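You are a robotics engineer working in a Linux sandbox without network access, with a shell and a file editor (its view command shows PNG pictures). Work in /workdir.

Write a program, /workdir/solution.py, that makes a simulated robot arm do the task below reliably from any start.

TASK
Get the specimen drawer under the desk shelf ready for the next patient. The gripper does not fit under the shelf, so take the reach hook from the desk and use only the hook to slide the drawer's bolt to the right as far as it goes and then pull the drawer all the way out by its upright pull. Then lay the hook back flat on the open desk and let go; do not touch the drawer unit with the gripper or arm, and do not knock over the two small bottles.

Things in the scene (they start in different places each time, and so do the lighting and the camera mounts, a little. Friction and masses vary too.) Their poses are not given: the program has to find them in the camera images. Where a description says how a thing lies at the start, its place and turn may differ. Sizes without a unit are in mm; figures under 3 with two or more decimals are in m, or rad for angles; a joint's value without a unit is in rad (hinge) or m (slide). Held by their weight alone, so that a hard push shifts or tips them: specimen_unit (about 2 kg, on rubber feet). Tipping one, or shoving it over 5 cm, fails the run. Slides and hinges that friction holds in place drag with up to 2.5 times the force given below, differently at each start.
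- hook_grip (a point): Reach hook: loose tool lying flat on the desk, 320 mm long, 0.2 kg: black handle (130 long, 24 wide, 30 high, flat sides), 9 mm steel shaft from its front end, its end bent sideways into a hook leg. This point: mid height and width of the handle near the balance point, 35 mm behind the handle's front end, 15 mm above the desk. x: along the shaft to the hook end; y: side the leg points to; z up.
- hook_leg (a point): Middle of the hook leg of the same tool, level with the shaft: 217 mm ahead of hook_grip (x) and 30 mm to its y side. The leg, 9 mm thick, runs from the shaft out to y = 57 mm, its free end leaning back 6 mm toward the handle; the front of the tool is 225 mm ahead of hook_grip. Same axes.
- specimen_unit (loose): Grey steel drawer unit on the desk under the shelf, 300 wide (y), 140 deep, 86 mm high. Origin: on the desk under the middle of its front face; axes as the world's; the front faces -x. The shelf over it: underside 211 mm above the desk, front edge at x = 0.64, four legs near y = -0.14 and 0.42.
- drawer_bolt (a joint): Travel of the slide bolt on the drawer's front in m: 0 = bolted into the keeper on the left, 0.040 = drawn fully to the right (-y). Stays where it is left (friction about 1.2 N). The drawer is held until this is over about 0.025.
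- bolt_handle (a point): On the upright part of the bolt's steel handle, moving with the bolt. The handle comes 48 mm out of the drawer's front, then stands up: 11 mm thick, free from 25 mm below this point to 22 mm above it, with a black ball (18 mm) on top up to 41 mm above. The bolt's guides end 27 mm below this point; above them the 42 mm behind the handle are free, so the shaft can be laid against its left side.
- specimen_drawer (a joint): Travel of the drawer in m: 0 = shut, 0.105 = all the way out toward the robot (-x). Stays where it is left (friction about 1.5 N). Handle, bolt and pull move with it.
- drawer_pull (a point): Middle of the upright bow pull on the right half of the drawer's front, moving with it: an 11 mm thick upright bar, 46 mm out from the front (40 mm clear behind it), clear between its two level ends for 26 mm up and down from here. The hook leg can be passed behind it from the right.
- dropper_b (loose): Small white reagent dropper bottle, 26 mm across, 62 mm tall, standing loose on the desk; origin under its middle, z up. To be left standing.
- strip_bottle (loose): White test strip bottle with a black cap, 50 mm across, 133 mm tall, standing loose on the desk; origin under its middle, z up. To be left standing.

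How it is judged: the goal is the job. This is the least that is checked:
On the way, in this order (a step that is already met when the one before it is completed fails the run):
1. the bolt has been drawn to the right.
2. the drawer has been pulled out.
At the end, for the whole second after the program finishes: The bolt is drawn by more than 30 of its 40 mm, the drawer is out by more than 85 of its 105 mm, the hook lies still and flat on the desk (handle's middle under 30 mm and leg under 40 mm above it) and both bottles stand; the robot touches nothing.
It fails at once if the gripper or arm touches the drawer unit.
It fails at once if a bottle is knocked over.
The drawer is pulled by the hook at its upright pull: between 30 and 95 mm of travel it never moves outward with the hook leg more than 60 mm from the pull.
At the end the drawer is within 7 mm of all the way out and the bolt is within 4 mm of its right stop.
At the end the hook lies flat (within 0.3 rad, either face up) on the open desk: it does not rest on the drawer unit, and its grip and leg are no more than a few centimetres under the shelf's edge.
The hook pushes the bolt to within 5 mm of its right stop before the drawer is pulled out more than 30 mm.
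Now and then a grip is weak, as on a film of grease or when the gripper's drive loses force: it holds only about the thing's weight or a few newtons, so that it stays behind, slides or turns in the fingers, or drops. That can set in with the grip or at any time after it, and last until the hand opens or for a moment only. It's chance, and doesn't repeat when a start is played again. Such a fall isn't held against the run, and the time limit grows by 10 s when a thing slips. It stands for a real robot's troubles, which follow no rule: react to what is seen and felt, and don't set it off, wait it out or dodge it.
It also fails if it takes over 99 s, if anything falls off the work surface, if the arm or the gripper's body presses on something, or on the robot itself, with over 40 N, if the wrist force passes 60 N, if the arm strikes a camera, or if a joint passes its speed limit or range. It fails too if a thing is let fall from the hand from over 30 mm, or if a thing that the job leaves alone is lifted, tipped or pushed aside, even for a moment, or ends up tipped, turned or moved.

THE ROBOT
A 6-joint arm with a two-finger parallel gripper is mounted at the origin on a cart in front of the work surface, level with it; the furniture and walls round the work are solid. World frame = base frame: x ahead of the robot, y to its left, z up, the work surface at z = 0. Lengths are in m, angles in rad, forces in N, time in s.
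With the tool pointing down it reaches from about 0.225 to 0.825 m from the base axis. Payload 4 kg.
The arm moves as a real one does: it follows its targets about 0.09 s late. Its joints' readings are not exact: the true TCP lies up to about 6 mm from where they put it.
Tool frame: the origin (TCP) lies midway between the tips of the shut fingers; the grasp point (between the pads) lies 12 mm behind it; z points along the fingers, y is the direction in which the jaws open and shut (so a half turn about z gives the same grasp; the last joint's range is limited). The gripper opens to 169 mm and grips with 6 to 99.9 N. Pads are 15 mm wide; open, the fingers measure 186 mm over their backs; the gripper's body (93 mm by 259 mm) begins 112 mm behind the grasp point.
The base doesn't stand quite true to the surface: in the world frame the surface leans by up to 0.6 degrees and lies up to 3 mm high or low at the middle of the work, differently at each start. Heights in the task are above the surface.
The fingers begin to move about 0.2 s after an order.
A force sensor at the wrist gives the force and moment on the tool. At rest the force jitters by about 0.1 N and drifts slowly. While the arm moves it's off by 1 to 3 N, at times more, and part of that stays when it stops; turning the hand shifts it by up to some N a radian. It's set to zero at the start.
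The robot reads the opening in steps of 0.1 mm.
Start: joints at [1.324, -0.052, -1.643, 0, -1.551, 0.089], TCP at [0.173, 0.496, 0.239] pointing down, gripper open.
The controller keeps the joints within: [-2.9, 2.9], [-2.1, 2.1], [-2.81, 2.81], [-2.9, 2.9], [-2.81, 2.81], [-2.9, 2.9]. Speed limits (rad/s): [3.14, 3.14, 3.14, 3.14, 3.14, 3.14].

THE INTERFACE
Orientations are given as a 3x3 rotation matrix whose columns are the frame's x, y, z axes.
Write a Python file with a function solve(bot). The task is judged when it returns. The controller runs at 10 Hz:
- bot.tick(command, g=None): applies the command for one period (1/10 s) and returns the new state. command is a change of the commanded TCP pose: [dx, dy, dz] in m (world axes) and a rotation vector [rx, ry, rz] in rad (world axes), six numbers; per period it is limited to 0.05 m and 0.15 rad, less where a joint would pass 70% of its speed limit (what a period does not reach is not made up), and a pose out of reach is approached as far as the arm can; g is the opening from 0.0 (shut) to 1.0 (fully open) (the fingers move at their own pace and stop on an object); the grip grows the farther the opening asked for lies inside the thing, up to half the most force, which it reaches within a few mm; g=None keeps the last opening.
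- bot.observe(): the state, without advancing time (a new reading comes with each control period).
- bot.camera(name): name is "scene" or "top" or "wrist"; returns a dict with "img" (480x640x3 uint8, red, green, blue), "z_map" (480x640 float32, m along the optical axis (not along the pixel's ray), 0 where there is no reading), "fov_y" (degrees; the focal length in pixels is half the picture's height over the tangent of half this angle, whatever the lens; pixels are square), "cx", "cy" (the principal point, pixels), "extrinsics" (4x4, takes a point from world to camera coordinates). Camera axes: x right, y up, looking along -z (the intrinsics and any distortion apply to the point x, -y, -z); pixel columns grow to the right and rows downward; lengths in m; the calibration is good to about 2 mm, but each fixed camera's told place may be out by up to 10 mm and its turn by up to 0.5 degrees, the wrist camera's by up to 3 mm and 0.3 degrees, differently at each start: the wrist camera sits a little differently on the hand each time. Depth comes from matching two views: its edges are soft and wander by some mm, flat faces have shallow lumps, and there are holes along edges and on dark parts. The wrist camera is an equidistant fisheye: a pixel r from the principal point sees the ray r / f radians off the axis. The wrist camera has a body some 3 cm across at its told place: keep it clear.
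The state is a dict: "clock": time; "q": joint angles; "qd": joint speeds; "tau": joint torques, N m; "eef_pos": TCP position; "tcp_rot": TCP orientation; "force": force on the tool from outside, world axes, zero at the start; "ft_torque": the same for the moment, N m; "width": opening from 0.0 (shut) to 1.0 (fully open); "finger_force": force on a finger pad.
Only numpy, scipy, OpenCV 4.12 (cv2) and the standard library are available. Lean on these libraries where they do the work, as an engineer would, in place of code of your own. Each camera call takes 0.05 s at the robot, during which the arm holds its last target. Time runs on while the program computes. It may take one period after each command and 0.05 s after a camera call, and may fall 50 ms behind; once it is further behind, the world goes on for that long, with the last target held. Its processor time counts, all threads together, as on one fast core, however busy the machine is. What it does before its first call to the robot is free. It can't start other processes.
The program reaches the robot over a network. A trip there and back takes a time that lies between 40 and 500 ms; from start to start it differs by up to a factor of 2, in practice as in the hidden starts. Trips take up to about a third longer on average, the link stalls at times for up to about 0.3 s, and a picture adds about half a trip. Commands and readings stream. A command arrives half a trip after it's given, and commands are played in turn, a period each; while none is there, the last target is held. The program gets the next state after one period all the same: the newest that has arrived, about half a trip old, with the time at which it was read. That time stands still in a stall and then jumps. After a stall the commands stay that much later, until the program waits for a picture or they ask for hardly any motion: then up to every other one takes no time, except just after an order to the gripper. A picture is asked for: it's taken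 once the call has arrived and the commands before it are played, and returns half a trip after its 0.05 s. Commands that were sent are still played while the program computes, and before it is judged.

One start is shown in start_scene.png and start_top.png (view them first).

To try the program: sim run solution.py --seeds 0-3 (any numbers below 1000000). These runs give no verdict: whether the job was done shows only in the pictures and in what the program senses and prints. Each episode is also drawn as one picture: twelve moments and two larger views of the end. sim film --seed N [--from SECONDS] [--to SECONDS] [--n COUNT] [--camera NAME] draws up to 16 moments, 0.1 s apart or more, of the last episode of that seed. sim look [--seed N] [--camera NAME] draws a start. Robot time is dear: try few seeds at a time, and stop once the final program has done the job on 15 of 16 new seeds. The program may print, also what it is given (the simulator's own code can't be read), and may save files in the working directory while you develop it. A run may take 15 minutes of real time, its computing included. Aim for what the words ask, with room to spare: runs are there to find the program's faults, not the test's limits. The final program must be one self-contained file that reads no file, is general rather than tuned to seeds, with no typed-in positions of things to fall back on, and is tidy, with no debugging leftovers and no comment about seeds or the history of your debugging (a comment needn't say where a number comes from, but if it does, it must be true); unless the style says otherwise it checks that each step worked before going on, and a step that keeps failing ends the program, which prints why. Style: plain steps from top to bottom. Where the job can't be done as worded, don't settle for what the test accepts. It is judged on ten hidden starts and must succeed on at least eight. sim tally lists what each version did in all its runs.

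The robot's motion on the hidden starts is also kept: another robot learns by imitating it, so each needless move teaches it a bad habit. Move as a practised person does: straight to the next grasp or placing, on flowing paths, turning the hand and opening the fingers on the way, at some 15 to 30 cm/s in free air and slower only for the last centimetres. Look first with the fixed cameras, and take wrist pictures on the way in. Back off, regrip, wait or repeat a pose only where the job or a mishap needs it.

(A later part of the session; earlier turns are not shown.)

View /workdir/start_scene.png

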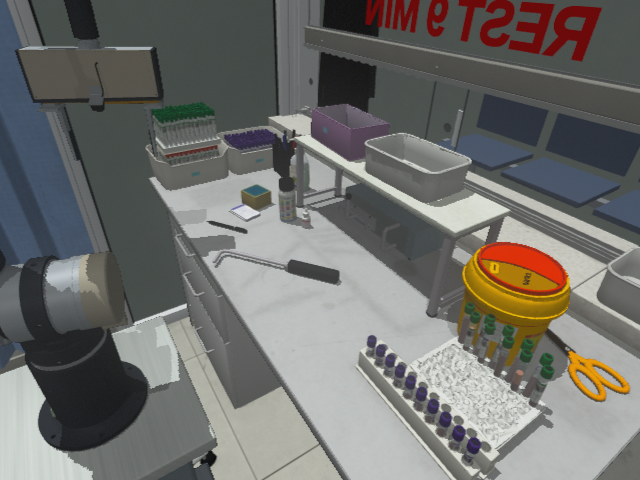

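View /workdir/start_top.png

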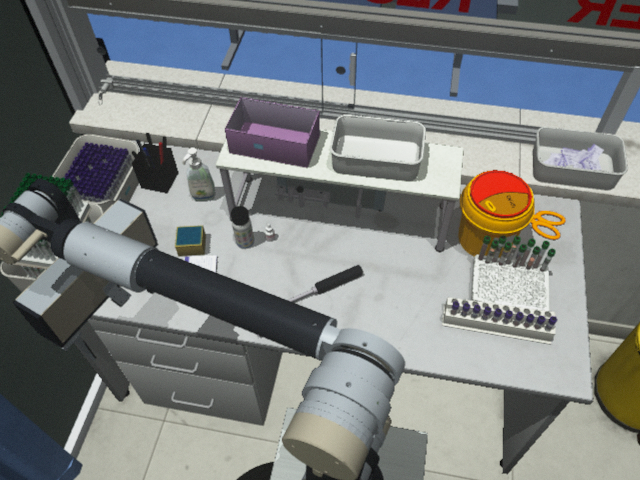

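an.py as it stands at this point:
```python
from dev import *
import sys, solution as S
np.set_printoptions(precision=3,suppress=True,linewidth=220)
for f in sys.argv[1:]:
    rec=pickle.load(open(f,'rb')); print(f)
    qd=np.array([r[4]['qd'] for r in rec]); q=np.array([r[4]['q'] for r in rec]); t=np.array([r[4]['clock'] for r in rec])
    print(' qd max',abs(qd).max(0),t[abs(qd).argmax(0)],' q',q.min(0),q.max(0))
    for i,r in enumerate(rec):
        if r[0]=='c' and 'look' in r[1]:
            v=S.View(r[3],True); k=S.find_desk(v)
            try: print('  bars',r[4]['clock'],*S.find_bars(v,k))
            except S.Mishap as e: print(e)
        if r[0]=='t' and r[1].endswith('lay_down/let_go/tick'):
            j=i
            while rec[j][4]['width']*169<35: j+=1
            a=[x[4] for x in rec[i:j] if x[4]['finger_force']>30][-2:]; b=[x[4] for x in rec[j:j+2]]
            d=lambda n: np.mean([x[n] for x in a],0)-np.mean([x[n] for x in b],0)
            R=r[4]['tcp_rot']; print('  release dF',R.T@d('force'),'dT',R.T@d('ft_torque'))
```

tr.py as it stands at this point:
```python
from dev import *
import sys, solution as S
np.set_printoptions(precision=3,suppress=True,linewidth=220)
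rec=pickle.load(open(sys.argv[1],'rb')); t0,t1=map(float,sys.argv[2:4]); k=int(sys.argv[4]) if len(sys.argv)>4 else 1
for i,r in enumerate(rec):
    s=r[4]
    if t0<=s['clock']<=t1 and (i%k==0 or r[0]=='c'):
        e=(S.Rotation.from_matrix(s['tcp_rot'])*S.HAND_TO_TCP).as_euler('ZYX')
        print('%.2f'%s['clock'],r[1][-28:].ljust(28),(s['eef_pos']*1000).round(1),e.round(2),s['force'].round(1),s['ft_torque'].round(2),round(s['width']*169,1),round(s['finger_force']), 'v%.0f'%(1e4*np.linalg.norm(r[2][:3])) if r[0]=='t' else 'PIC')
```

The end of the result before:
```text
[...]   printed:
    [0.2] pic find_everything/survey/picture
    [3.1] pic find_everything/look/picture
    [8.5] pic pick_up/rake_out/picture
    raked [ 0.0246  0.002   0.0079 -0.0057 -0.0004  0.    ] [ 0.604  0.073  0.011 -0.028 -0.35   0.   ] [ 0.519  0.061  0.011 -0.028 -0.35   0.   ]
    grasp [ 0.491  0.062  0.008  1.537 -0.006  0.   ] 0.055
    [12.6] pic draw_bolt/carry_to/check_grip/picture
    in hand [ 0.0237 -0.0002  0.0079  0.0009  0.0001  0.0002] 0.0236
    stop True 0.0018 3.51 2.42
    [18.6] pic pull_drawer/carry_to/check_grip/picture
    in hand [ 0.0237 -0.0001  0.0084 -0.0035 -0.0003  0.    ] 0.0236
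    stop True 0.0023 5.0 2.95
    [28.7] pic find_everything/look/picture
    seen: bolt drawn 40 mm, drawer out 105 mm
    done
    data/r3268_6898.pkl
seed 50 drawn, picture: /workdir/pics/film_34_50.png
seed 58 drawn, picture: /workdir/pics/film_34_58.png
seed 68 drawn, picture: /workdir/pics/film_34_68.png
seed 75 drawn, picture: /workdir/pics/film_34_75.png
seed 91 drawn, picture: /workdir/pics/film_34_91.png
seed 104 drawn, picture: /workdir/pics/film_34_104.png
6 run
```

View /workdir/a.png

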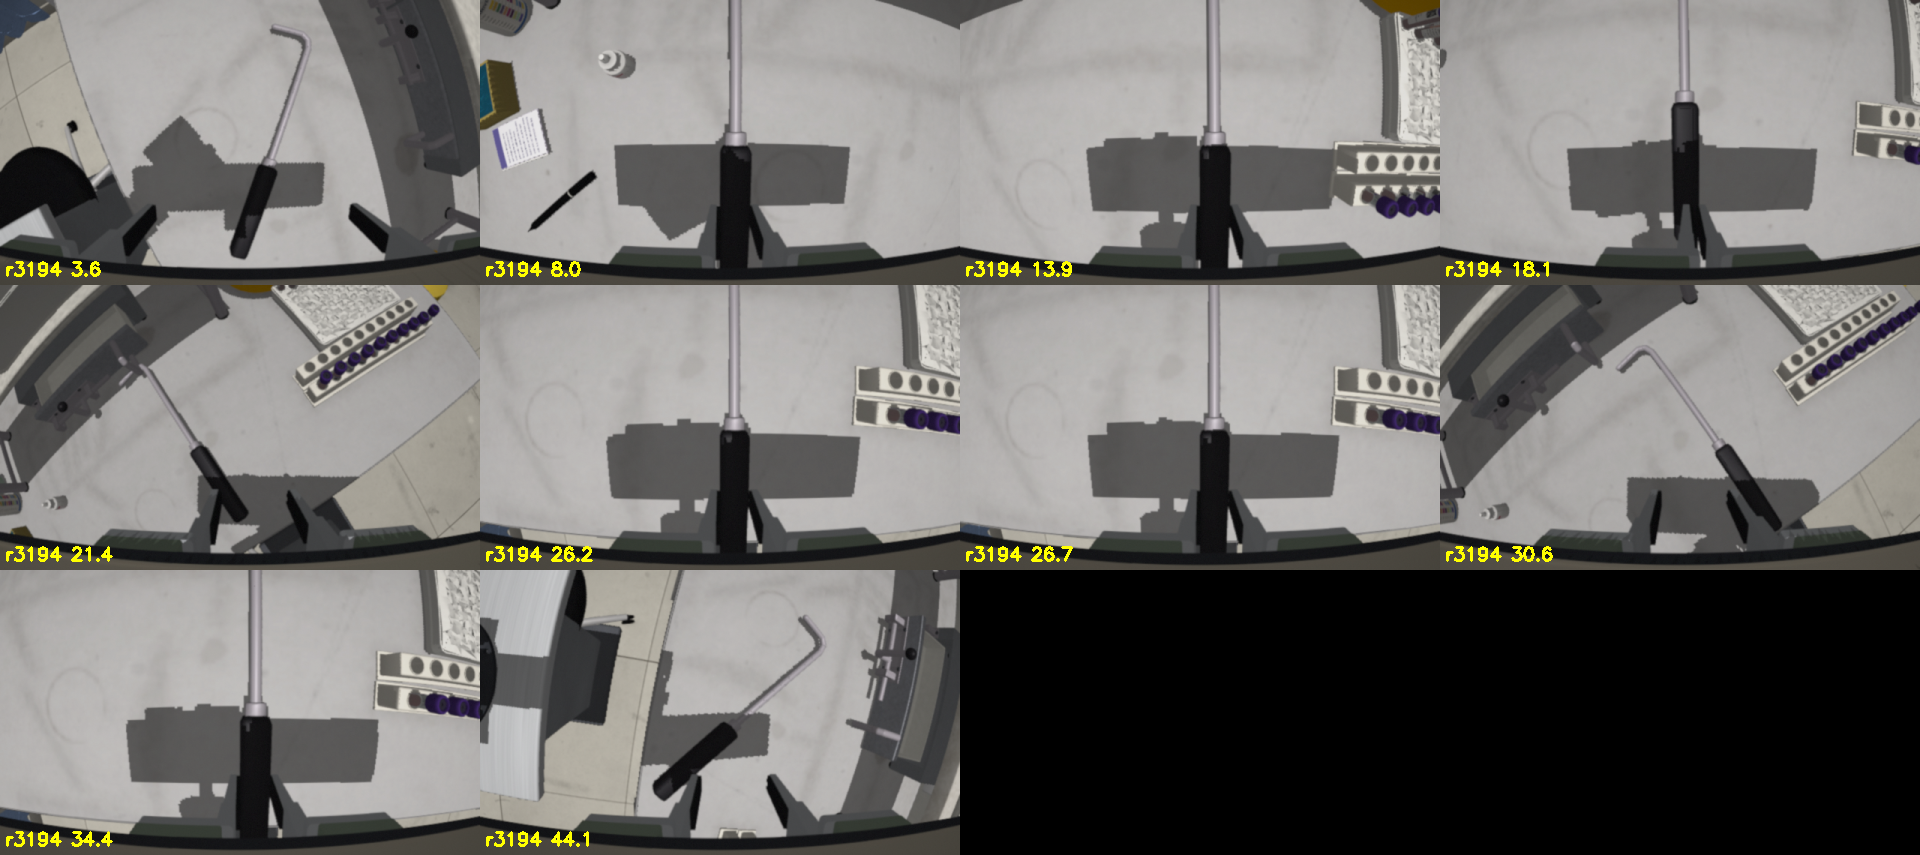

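```bash
cd /workdir; python3 an.py data/r* 2>&1| grep -v bars; python3 tr.py data/r3231* 4.4 7.6 2;  python3 tr.py old/r3194* 23.2 30 2; python3 tr.py data/r3234* 3 9.2 2;  python3 tr.py data/r3265* 12 21 2
```

View /workdir/pics/film_34_91.png

```text
data/r3229_4639.pkl
 qd max [0.784 0.915 0.401 0.635 0.257 1.402] [22.208 22.117  0.933 22.292 22.117  6.692]  q [ 0.095 -0.842 -2.457 -0.241 -1.549 -1.268] [ 1.323  0.116 -1.645  0.006 -1.104  1.482]
  release dF [-0.111  0.046  1.624] dT [ 0.007  0.006 -0.005]
data/r3231_5934.pkl
 qd max [0.645 0.716 0.477 0.617 0.299 1.404] [ 3.592  3.767 11.35  12.875  2.183  6.692]  q [ 0.161 -0.891 -2.473 -0.434 -1.549 -1.393] [ 1.324  0.164 -1.645  0.004 -1.105  0.662]
  release dF [0.175 0.091 2.33 ] dT [-0.02   0.022  0.001]
  release dF [-0.071  0.04   2.071] dT [0.007 0.004 0.001]
data/r3233_3460.pkl
 qd max [0.553 0.887 0.594 0.516 0.332 1.304] [12.583  4.033  4.033  4.225  2.458 20.133]  q [ 0.093 -0.693 -2.356 -0.258 -1.549  0.079] [ 1.325  0.092 -1.645  0.066 -0.997  1.839]
  release dF [-0.02  -0.167  2.181] dT [0.004 0.001 0.006]
data/r3234_3665.pkl
 qd max [0.733 0.913 0.491 1.015 0.442 2.191] [27.983 27.767  1.208  7.6    8.017  7.725]  q [ 0.117 -0.84  -2.459 -0.532 -1.549 -1.05 ] [ 1.325  0.098 -1.643  0.098 -0.609  1.502]
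  release dF [-0.122 -0.02   2.69 ] dT [-0.002 -0.009 -0.005]
data/r3265_3029.pkl
 qd max [0.543 0.816 0.464 0.362 0.262 1.422] [ 1.6    3.833  0.858 21.125  2.417 21.825]  q [ 0.082 -0.907 -2.471 -0.2   -1.549 -1.581] [ 1.324  0.121 -1.643  0.04  -1.118  1.311]
  release dF [-0.117 -0.206  1.672] dT [-0.009 -0.002  0.01 ]
data/r3268_6898.pkl
 qd max [0.557 0.682 0.399 0.546 0.399 1.766] [ 2.508 28.125  1.133  7.15   4.55   7.15 ]  q [ 0.076 -0.693 -2.361 -0.157 -1.549 -1.334] [ 1.325  0.089 -1.645  0.116 -0.721  1.223]
  release dF [-0.079 -0.045  1.985] dT [ 0.005 -0.009  0.   ]
4.59 pick_up/tick                 [445.  138.1  13.1] [ 1.52  0.   -0.  ] [ 0.1 -0.  -0.4] [0.   0.   0.01] 55.0 0 v0
4.78 pick_up/wait_for/tick        [444.7 138.    9.3] [ 1.52  0.   -0.  ] [ 0.2 -0.1 -0.2] [-0.01 -0.   -0.01] 55.0 0 v0
4.98 pick_up/wait_for/tick        [444.7 138.    9.1] [ 1.52  0.   -0.  ] [-0.  -0.2  0.2] [-0.01  0.   -0.01] 50.9 0 v0
5.18 pick_up/wait_for/tick        [444.1 137.9   9.1] [1.52 0.   0.  ] [-0.2  0.3  1.8] [ 0.05  0.02 -0.  ] 23.6 50 v0
5.39 draw_bolt/carry_to/move/tick [444.1 137.9   9.1] [1.52 0.   0.  ] [-0.2  0.2  2. ] [0.02 0.03 0.  ] 23.6 50 v33
5.58 draw_bolt/carry_to/move/tick [444.1 137.9   9.1] [1.52 0.   0.  ] [-0.1  0.2  2. ] [ 0.03  0.02 -0.  ] 23.6 50 v91
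5.79 draw_bolt/carry_to/move/tick [440.6 137.2  14.4] [1.51 0.01 0.01] [-0.3 -0.5 -2.9] [-0.1   0.01  0.02] 23.6 50 v120
5.99 draw_bolt/carry_to/move/tick [434.4 142.6  32. ] [ 1.39  0.   -0.  ] [ 0.8 -0.2 -2. ] [-0.01 -0.16  0.02] 23.6 50 v122
6.08 draw_bolt/carry_to/move/tick [426.7 146.1  38.6] [ 1.29  0.   -0.  ] [ 0.1 -0.8 -1.4] [-0.01 -0.03  0.01] 23.6 50 v104
6.39 draw_bolt/carry_to/move/tick [396.7 158.7  57.2] [ 0.93  0.   -0.  ] [ 0.3  0.8 -0.5] [-0.09 -0.02 -0.3 ] 23.6 50 v195
6.57 draw_bolt/carry_to/move/tick [388.7 168.1  61.3] [0.78 0.01 0.  ] [-2.1 -1.2 -2.1] [-0.18  0.32  0.  ] 23.6 50 v209
6.78 draw_bolt/carry_to/move/tick [398.2 200.9  64.4] [ 0.53  0.01 -0.  ] [ 0.5 -0.3 -1.7] [-0.04  0.01 -0.  ] 23.6 50 v179
6.97 draw_bolt/carry_to/move/tick [415.3 236.1  64.4] [ 0.32  0.   -0.  ] [ 0.1 -0.9 -1.3] [-0.01 -0.01  0.  ] 23.6 50 v41
7.47 /carry_to/check_grip/picture [438.5 288.2  64.6] [ 0.01  0.   -0.  ] [ 0.  -0.3 -1.9] [ 0.01 -0.02  0.  ] 23.8 39 PIC
23.23 pick_up/tick                 [413.   21.5  16.5] [ 0.02 -0.04  0.  ] [ 0.4  0.2 -0.1] [-0.01  0.07  0.01] 55.0 0 v0
23.44 pick_up/wait_for/tick        [413.   20.9   9.2] [ 0.01 -0.04  0.  ] [ 0.3 -0.2 -0.5] [-0.02  0.07 -0.  ] 55.0 0 v0
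23.63 pick_up/wait_for/tick        [413.1  20.7   8.7] [ 0.01 -0.04  0.  ] [ 0.1 -0.3 -0.2] [-0.03  0.07  0.01] 55.0 0 v0
23.83 pick_up/wait_for/tick        [413.1  20.7   8.6] [ 0.01 -0.04  0.  ] [ 0.1 -0.1 -0.2] [-0.01  0.06 -0.01] 33.6 0 v0
24.04 ll_drawer/carry_to/move/tick [413.2  20.4   8.6] [ 0.01 -0.04  0.  ] [ 0.  -0.1  0.5] [ 0.02  0.05 -0.01] 23.6 50 v7
24.23 ll_drawer/carry_to/move/tick [413.2  20.4   8.6] [ 0.01 -0.04  0.  ] [-0.2 -0.1  0.2] [0.01 0.04 0.  ] 23.9 7 v60
24.43 ll_drawer/carry_to/move/tick [413.2  20.4   8.6] [ 0.01 -0.04  0.  ] [-0.  -0.   0.5] [ 0.01  0.03 -0.01] 23.9 7 v55
24.62 ll_drawer/carry_to/move/tick [411.   20.1  12.1] [ 0.01 -0.04  0.  ] [ 0.3  0.  -1.4] [ 0.04  0.04 -0.  ] 23.9 7 v124
24.81 ll_drawer/carry_to/move/tick [416.6  19.3  23.3] [ 0.01 -0.04  0.  ] [-0.1  0.3 -1.2] [0.04 0.08 0.  ] 23.4 50 v124
25.00 ll_drawer/carry_to/move/tick [423.4   7.2  26.8] [ 0.01 -0.04  0.  ] [ 0.5  1.3 -1.4] [0.07 0.04 0.01] 23.4 50 v114
25.23 ll_drawer/carry_to/move/tick [423.5 -23.5  26.5] [ 0.01 -0.04  0.  ] [ 0.5  0.2 -2.3] [-0.02  0.06  0.  ] 23.4 50 v133
25.42 ll_drawer/carry_to/move/tick [415.8 -39.2  27.7] [ 0.01 -0.05  0.  ] [ 0.9 -0.2 -1.6] [-0.1   0.01 -0.  ] 23.4 50 v79
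25.57 ll_drawer/carry_to/move/tick [394.4 -41.7  27.4] [ 0.01 -0.04  0.  ] [ 0.4 -0.3 -1.6] [-0.02  0.04 -0.01] 23.4 50 v6
26.24 /carry_to/check_grip/picture [362.5 -46.   42.3] [ 0.01 -0.    0.  ] [-0.2 -0.  -2.1] [-0.02  0.01 -0.  ] 23.4 50 PIC
26.73 recover/check_grip/picture   [362.2 -45.7  42.3] [ 0.01 -0.    0.  ] [ 0.1 -0.2 -2. ] [-0.02 -0.01  0.  ] 23.4 50 PIC
27.02 recover/lay_down/move/tick   [362.2 -45.7  42.4] [ 0.02 -0.    0.  ] [ 0.1 -0.2 -2.2] [-0.02  0.   -0.01] 23.4 50 v49
27.20 recover/lay_down/move/tick   [362.3 -45.7  42.2] [ 0.02 -0.    0.  ] [-0.2 -0.3 -2.2] [-0.02  0.02  0.  ] 23.4 50 v50
27.43 recover/lay_down/move/tick   [369.  -45.6  38.1] [0.02 0.   0.  ] [-0.3 -0.2 -2. ] [-0.02  0.03 -0.01] 23.4 50 v22
27.56 recover/lay_down/move/tick   [375.  -45.7  34.2] [ 0.02 -0.    0.  ] [-0.  -0.1 -2.5] [-0.03  0.01 -0.  ] 23.4 50 v15
27.82 recover/lay_down/move/tick   [379.2 -45.7  28.9] [ 0.02 -0.01  0.  ] [ 0.4 -0.5 -1.7] [-0.03 -0.04 -0.  ] 23.4 50 v7
28.03 recover/lay_down/move/tick   [378.4 -45.7  24.9] [ 0.02 -0.    0.  ] [-0.2 -0.1 -2.2] [-0.02  0.01 -0.01] 23.4 50 v0
28.22 ay_down/let_go/wait_for/tick [377.6 -45.7  22.5] [ 0.02 -0.    0.  ] [ 0.1 -0.2 -2. ] [-0.02 -0.   -0.01] 23.4 50 v0
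28.35 ay_down/let_go/wait_for/tick [377.4 -45.7  22. ] [ 0.02 -0.    0.  ] [ 0.3 -0.4 -1.8] [-0.02 -0.    0.01] 23.4 50 v0
28.62 ay_down/let_go/wait_for/tick [377.4 -45.7  21.9] [ 0.02 -0.    0.  ] [ 0.3 -0.3 -0.5] [-0.01  0.01 -0.  ] 31.9 0 v0
28.83 nd_everything/look/move/tick [377.4 -45.7  21.9] [ 0.02 -0.    0.  ] [ 0.  -0.1 -0.5] [-0.02  0.01  0.  ] 54.6 0 v8
29.01 nd_everything/look/move/tick [377.4 -45.7  21.9] [ 0.02 -0.    0.  ] [ 0.3 -0.2 -0.1] [-0.02 -0.01  0.  ] 55.0 0 v85
29.19 nd_everything/look/move/tick [377.4 -45.7  21.9] [ 0.02 -0.    0.  ] [ 0.1 -0.1 -0.1] [-0.01  0.    0.  ] 55.0 0 v127
29.42 nd_everything/look/move/tick [375.4 -45.8  31.4] [0.01 0.   0.  ] [ 0.7 -0.4 -0.7] [-0.03 -0.03 -0.  ] 55.0 0 v151
29.58 nd_everything/look/move/tick [377.4 -45.5  52. ] [ 0.   -0.01  0.  ] [-0.1 -0.1 -0.4] [-0.04  0.01 -0.  ] 55.0 0 v158
29.82 nd_everything/look/move/tick [383.9 -35.2  84.5] [-0.15 -0.07  0.04] [ 1.2 -0.7 -0.6] [-0.15  0.02 -0.01] 55.0 0 v117
30.00 nd_everything/look/move/tick [390.4 -20.6 108.9] [-0.34 -0.14  0.1 ] [-0.3 -0.6  0. ] [-0.07  0.28 -0.01] 55.0 0 v15
3.13 find_everything/look/picture [482.  198.7 141.9] [ 0.33 -0.43 -0.14] [-0.2  0.1  0.1] [-0.    0.73 -0.  ] 169.0 0 PIC
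3.30 pick_up/rake_out/move/tick   [481.9 198.8 141.7] [ 0.33 -0.43 -0.14] [-0.2 -0.  -0.1] [0.   0.74 0.  ] 169.0 0 v17
3.52 pick_up/rake_out/move/tick   [481.8 199.2 141.5] [ 0.33 -0.43 -0.14] [-0.1 -0.   0. ] [-0.01  0.75  0.  ] 169.0 0 v170
3.72 pick_up/rake_out/move/tick   [485.1 194.9 139.3] [ 0.32 -0.43 -0.14] [-0.9  1.3  0.5] [0.12 0.86 0.07] 160.5 0 v250
3.91 pick_up/rake_out/move/tick   [501.9 168.8 127.7] [ 0.23 -0.44 -0.12] [-0.1  0.2 -0.2] [0.06 0.71 0.02] 114.6 0 v250
4.04 pick_up/rake_out/move/tick   [516.8 144.6 117. ] [ 0.14 -0.45 -0.11] [ 0.9  0.6 -3. ] [0.13 0.74 0.04] 80.9 0 v250
4.32 pick_up/rake_out/move/tick   [546.8  96.5  93.5] [-0.02 -0.46 -0.07] [-1.   0.7 -0.6] [ 0.13  0.73 -0.  ] 30.9 0 v243
4.52 pick_up/rake_out/move/tick   [571.   56.8  74.3] [-0.16 -0.47 -0.05] [-0.9 -0.1 -0.3] [0.19 0.75 0.  ] 29.9 0 v134
4.67 pick_up/rake_out/move/tick   [590.6  26.3  60.4] [-0.26 -0.49 -0.02] [ 0.2  1.4 -0.2] [0.24 0.73 0.  ] 29.9 0 v71
4.92 pick_up/rake_out/move/tick   [611.6  -3.5  42.3] [-0.35 -0.5  -0.01] [-0.6 -0.5  0.2] [ 0.21  0.75 -0.03] 29.9 0 v66
5.09 pick_up/rake_out/move/tick   [619.9  -6.4  33. ] [-0.36 -0.5  -0.  ] [ 0.1 -0.3  0.2] [0.26 0.75 0.01] 29.9 0 v54
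5.29 pick_up/rake_out/move/tick   [626.1  -7.2  21.9] [-0.36 -0.5  -0.  ] [-0.8 -0.5 -0.7] [0.28 0.79 0.  ] 29.9 0 v104
5.47 pick_up/rake_out/move/tick   [625.3  -7.   16.6] [-0.36 -0.5   0.  ] [ 1.2 -0.2 -0.5] [0.25 0.67 0.01] 29.9 0 v105
5.71 pick_up/rake_out/move/tick   [605.5   1.   14.7] [-0.36 -0.5  -0.  ] [ 0.5 -0.5  2.6] [0.08 0.32 0.  ] 29.9 1 v105
5.89 pick_up/rake_out/move/tick   [586.8   8.   14.7] [-0.36 -0.5  -0.  ] [ 1.3 -0.3  3.9] [0.02 0.16 0.02] 29.9 1 v105
6.12 pick_up/rake_out/move/tick   [564.5  16.4  14.7] [-0.36 -0.5  -0.  ] [ 1.5 -1.5  5.1] [-0.09 -0.09  0.01] 29.9 2 v101
6.28 pick_up/rake_out/move/tick   [548.2  22.6  14.8] [-0.36 -0.5  -0.  ] [ 1.7 -1.   5.2] [-0.12 -0.13  0.01] 29.9 2 v43
6.49 pick_up/rake_out/move/tick   [527.1  29.9  13.5] [-0.36 -0.5  -0.  ] [-0.1 -0.6  3.3] [0.04 0.3  0.02] 29.9 1 v1
6.69 pick_up/rake_out/move/tick   [515.   35.6  13.4] [-0.36 -0.5  -0.  ] [ 0.2 -0.8  3.5] [-0.03  0.3  -0.04] 29.9 1 v45
6.89 pick_up/rake_out/move/tick   [513.   36.   13.2] [-0.36 -0.5  -0.  ] [0.5 0.3 1.6] [0.28 0.45 0.07] 29.9 1 v122
7.10 pick_up/rake_out/move/tick   [509.7  33.8  17.6] [-0.36 -0.5  -0.  ] [ 0.8 -3.6 -0.3] [ 0.03  0.67 -0.1 ] 29.9 0 v48
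7.32 pick_up/rake_out/move/tick   [499.3  39.7  36.4] [-0.35 -0.49 -0.  ] [-0.3  0.5  0.1] [ 0.21  0.64 -0.01] 29.9 0 v7
7.53 pick_up/rake_out/move/tick   [491.1  43.   46.4] [-0.21 -0.45 -0.  ] [-0.1  0.2  0.5] [ 0.17  0.74 -0.  ] 29.9 0 v7
7.72 pick_up/rake_out/move/tick   [489.2  43.4  48.2] [-0.   -0.38 -0.  ] [ 0.  -0.4 -0.2] [-0.01  0.64 -0.  ] 53.9 0 v7
7.91 pick_up/rake_out/move/tick   [488.4  42.4  48.8] [ 0.21 -0.31 -0.01] [ 0.7 -2.   0.2] [-0.3   0.5  -0.07] 55.0 0 v7
8.10 pick_up/rake_out/move/tick   [487.2  43.2  49.3] [ 0.43 -0.24 -0.01] [-0.8 -0.9  0.2] [-0.2   0.37 -0.  ] 55.0 0 v7
8.32 pick_up/rake_out/move/tick   [485.8  44.2  49.7] [ 0.68 -0.17 -0.  ] [-0.4 -0.2 -0.3] [-0.18  0.21  0.  ] 55.0 0 v6
8.52 pick_up/rake_out/move/tick   [484.4  44.5  49.9] [ 0.91 -0.1  -0.  ] [-0.2 -0.4 -0.1] [-0.15  0.09 -0.01] 55.0 0 v1
9.13 pick_up/rake_out/picture     [484.6  45.8  51.2] [ 1.2  -0.01 -0.01] [-0.  -0.1  0.1] [-0.03  0.   -0.01] 55.0 0 PIC
12.00 awer/drive_to_stop/move/tick [447.1  -5.9  45.1] [-0.01 -0.   -0.  ] [ 0.3 -0.1 -1.6] [-0.   -0.01  0.  ] 23.6 50 v33
12.23 awer/drive_to_stop/move/tick [446.7  -5.9  43.4] [-0.01  0.   -0.  ] [-0.3 -0.2 -2.5] [-0.01  0.03 -0.  ] 23.6 50 v98
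12.45 awer/drive_to_stop/move/tick [459.8  -5.   44. ] [-0.  0. -0.] [-0.1 -0.  -2.2] [-0.    0.01  0.  ] 23.6 50 v105
12.59 awer/drive_to_stop/move/tick [476.1  -4.6  44.5] [-0. -0. -0.] [ 0.2 -0.1 -2.3] [ 0.    0.01 -0.  ] 23.6 50 v85
12.79 awer/drive_to_stop/move/tick [496.8  -5.3  44.7] [-0. -0. -0.] [ 0.2 -0.4 -2.4] [ 0.   -0.06 -0.  ] 23.6 50 v62
13.05 awer/drive_to_stop/move/tick [513.1   0.2  44.8] [-0. -0. -0.] [ 0.1 -1.  -1.8] [-0.04 -0.05 -0.  ] 23.6 50 v70
13.24 awer/drive_to_stop/move/tick [514.3  13.6  44.9] [ 0. -0. -0.] [-0.   0.1 -1.9] [-0.01 -0.01 -0.  ] 23.6 50 v70
13.45 awer/drive_to_stop/move/tick [514.2  28.9  44.9] [ 0. -0. -0.] [ 0.1 -0.2 -2. ] [-0.   -0.01 -0.  ] 23.6 50 v56
13.64 awer/drive_to_stop/move/tick [513.4  41.7  44.9] [ 0. -0. -0.] [ 0.3 -0.1 -1.7] [ 0.01 -0.01 -0.01] 23.6 50 v63
13.84 awer/drive_to_stop/move/tick [507.8  50.   45.4] [ 0. -0. -0.] [ 1.   0.4 -2.3] [ 0.05 -0.06 -0.  ] 23.6 50 v70
14.02 awer/drive_to_stop/move/tick [495.5  49.9  45. ] [ 0. -0. -0.] [ 0.5  1.1 -2. ] [ 0.   -0.01 -0.01] 23.6 50 v70
14.24 awer/drive_to_stop/move/tick [480.7  49.3  45.4] [ 0. -0. -0.] [ 4.5  1.1 -2.7] [ 0.16 -0.86  0.08] 23.6 50 v70
14.43 awer/drive_to_stop/move/tick [466.5  49.3  45.2] [ 0. -0. -0.] [ 4.   0.6 -2.7] [ 0.24 -0.87  0.14] 23.6 50 v70
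14.63 awer/drive_to_stop/move/tick [452.1  49.2  45.1] [ 0. -0. -0.] [ 3.9  1.3 -1.8] [ 0.28 -0.9   0.19] 23.6 50 v70
14.82 awer/drive_to_stop/move/tick [439.1  49.   45. ] [ 0. -0. -0.] [ 3.6  1.1 -2.2] [ 0.29 -0.91  0.18] 23.6 50 v70
15.04 awer/drive_to_stop/move/tick [423.3  48.8  45. ] [ 0. -0. -0.] [ 3.9  1.3 -2.2] [ 0.29 -0.91  0.19] 23.6 50 v65
15.23 awer/drive_to_stop/move/tick [409.9  48.6  44.9] [ 0. -0. -0.] [ 3.2  0.7 -2.1] [ 0.29 -0.88  0.19] 23.6 50 v25
15.43 awer/drive_to_stop/move/tick [398.9  48.4  44.9] [ 0. -0. -0.] [ 2.9  1.  -1.7] [ 0.25 -0.77  0.17] 23.6 50 v5
15.64 awer/drive_to_stop/move/tick [395.6  48.3  44.9] [ 0. -0. -0.] [ 3.6  0.8 -2. ] [ 0.27 -0.84  0.16] 23.6 50 v5
15.83 awer/drive_to_stop/move/tick [394.6  48.3  44.9] [ 0. -0. -0.] [ 3.4  0.8 -2.1] [ 0.25 -0.85  0.16] 23.6 50 v5
16.04 awer/drive_to_stop/move/tick [393.5  48.3  44.9] [ 0. -0. -0.] [ 3.6  1.1 -1.9] [ 0.27 -0.84  0.17] 23.6 50 v5
16.19 awer/drive_to_stop/move/tick [392.8  48.3  44.9] [ 0. -0. -0.] [ 3.5  0.9 -2.2] [ 0.25 -0.84  0.17] 23.6 50 v5
16.43 awer/drive_to_stop/move/tick [391.6  48.3  44.9] [ 0. -0. -0.] [ 3.5  1.1 -2.1] [ 0.26 -0.84  0.16] 23.6 50 v5
16.65 awer/drive_to_stop/move/tick [390.5  48.3  44.9] [ 0. -0. -0.] [ 3.5  0.8 -2.1] [ 0.26 -0.84  0.17] 23.6 50 v5
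16.85 awer/drive_to_stop/move/tick [390.   48.4  45.1] [ 0. -0. -0.] [ 6.   1.  -2.8] [ 0.29 -1.35  0.14] 23.6 50 v5
17.02 lay_down/move/tick           [389.5  48.5  45.2] [ 0. -0. -0.] [ 6.4  1.1 -2.5] [ 0.3  -1.42  0.15] 23.6 50 v22
17.22 lay_down/move/tick           [389.2  48.5  45.2] [ 0. -0. -0.] [ 5.8  1.1 -1.6] [ 0.31 -1.38  0.15] 23.6 50 v69
17.45 lay_down/move/tick           [391.6  44.7  43.3] [ 0.    0.01 -0.  ] [-0.3  0.5 -2. ] [ 0.06 -0.   -0.  ] 23.6 50 v132
17.64 lay_down/move/tick           [398.   27.9  44.2] [ 0.  0. -0.] [ 1.   0.5 -1.9] [ 0.04 -0.09 -0.  ] 23.6 50 v100
17.85 lay_down/move/tick           [396.9   3.5  45.7] [-0. -0. -0.] [ 1.3 -1.1 -2.1] [-0.1  -0.15 -0.01] 23.6 50 v136
18.03 lay_down/move/tick           [377.4  -3.4  45.4] [-0. -0. -0.] [ 0.8 -0.3 -2.3] [ 0.04 -0.03  0.  ] 23.6 50 v51
18.24 lay_down/move/tick           [352.2  -4.7  44.9] [ 0.03  0.   -0.  ] [-1.5  0.1 -2.7] [ 0.    0.12 -0.  ] 23.6 50 v51
18.39 lay_down/move/tick           [347.5  -5.   42.9] [ 0.15  0.   -0.  ] [-2.1  0.8 -1.7] [ 0.01  0.17 -0.01] 23.6 50 v100
18.65 lay_down/move/tick           [357.5 -10.   33. ] [0.46 0.01 0.  ] [-0.4 -0.3 -1.6] [0.02 0.01 0.1 ] 23.6 50 v49
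18.83 lay_down/move/tick           [371.2 -15.2  23.6] [ 0.58  0.   -0.  ] [ 1.3  0.2 -2.8] [ 0.02 -0.11  0.01] 23.6 50 v20
19.04 lay_down/move/tick           [375.8 -16.4  17.3] [ 0.6  0.  -0. ] [ 0.1 -0.2 -2.1] [ 0.01 -0.02  0.  ] 23.6 50 v14
19.23 lay_down/move/tick           [378.1 -15.9  15.3] [ 0.6 -0.  -0. ] [ 0.1  0.3 -2. ] [ 0.   -0.01 -0.01] 23.6 50 v5
19.45 lay_down/move/tick           [377.8 -15.9  12.3] [ 0.6 -0.  -0. ] [-0.1  0.2 -2. ] [-0.  0. -0.] 23.6 50 v0
19.65 ay_down/let_go/wait_for/tick [377.2 -15.8  11.2] [ 0.6 -0.  -0. ] [ 0.2  0.2 -1.8] [-0.   -0.01 -0.  ] 23.6 50 v0
19.85 ay_down/let_go/wait_for/tick [377.1 -15.7  11. ] [ 0.6 -0.  -0. ] [ 0.  -0.1 -1.7] [-0.01 -0.01 -0.01] 23.6 50 v0
20.02 ay_down/let_go/wait_for/tick [377.1 -15.6  11.1] [ 0.6 -0.  -0. ] [ 0.4 -0.2 -0.1] [ 0.01 -0.    0.01] 50.8 0 v0
20.19 nd_everything/look/move/tick [377.1 -15.6  11. ] [ 0.6 -0.  -0. ] [ 0.1 -0.1 -0.3] [-0.01  0.02  0.01] 54.9 0 v40
20.43 nd_everything/look/move/tick [377.1 -15.6  11.1] [ 0.6 -0.  -0. ] [ 0.3 -0.3 -0.2] [ 0.01 -0.    0.  ] 55.0 0 v116
20.63 nd_everything/look/move/tick [374.7 -15.7  13.9] [0.6 0.  0. ] [-1.   0.1 -1.4] [-0.    0.03 -0.01] 55.0 0 v104
20.85 nd_everything/look/move/tick [376.5 -14.8  36.5] [ 0.61  0.   -0.  ] [-0.1 -0.6 -0.7] [ 0.02 -0.01 -0.01] 55.0 0 v90
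```

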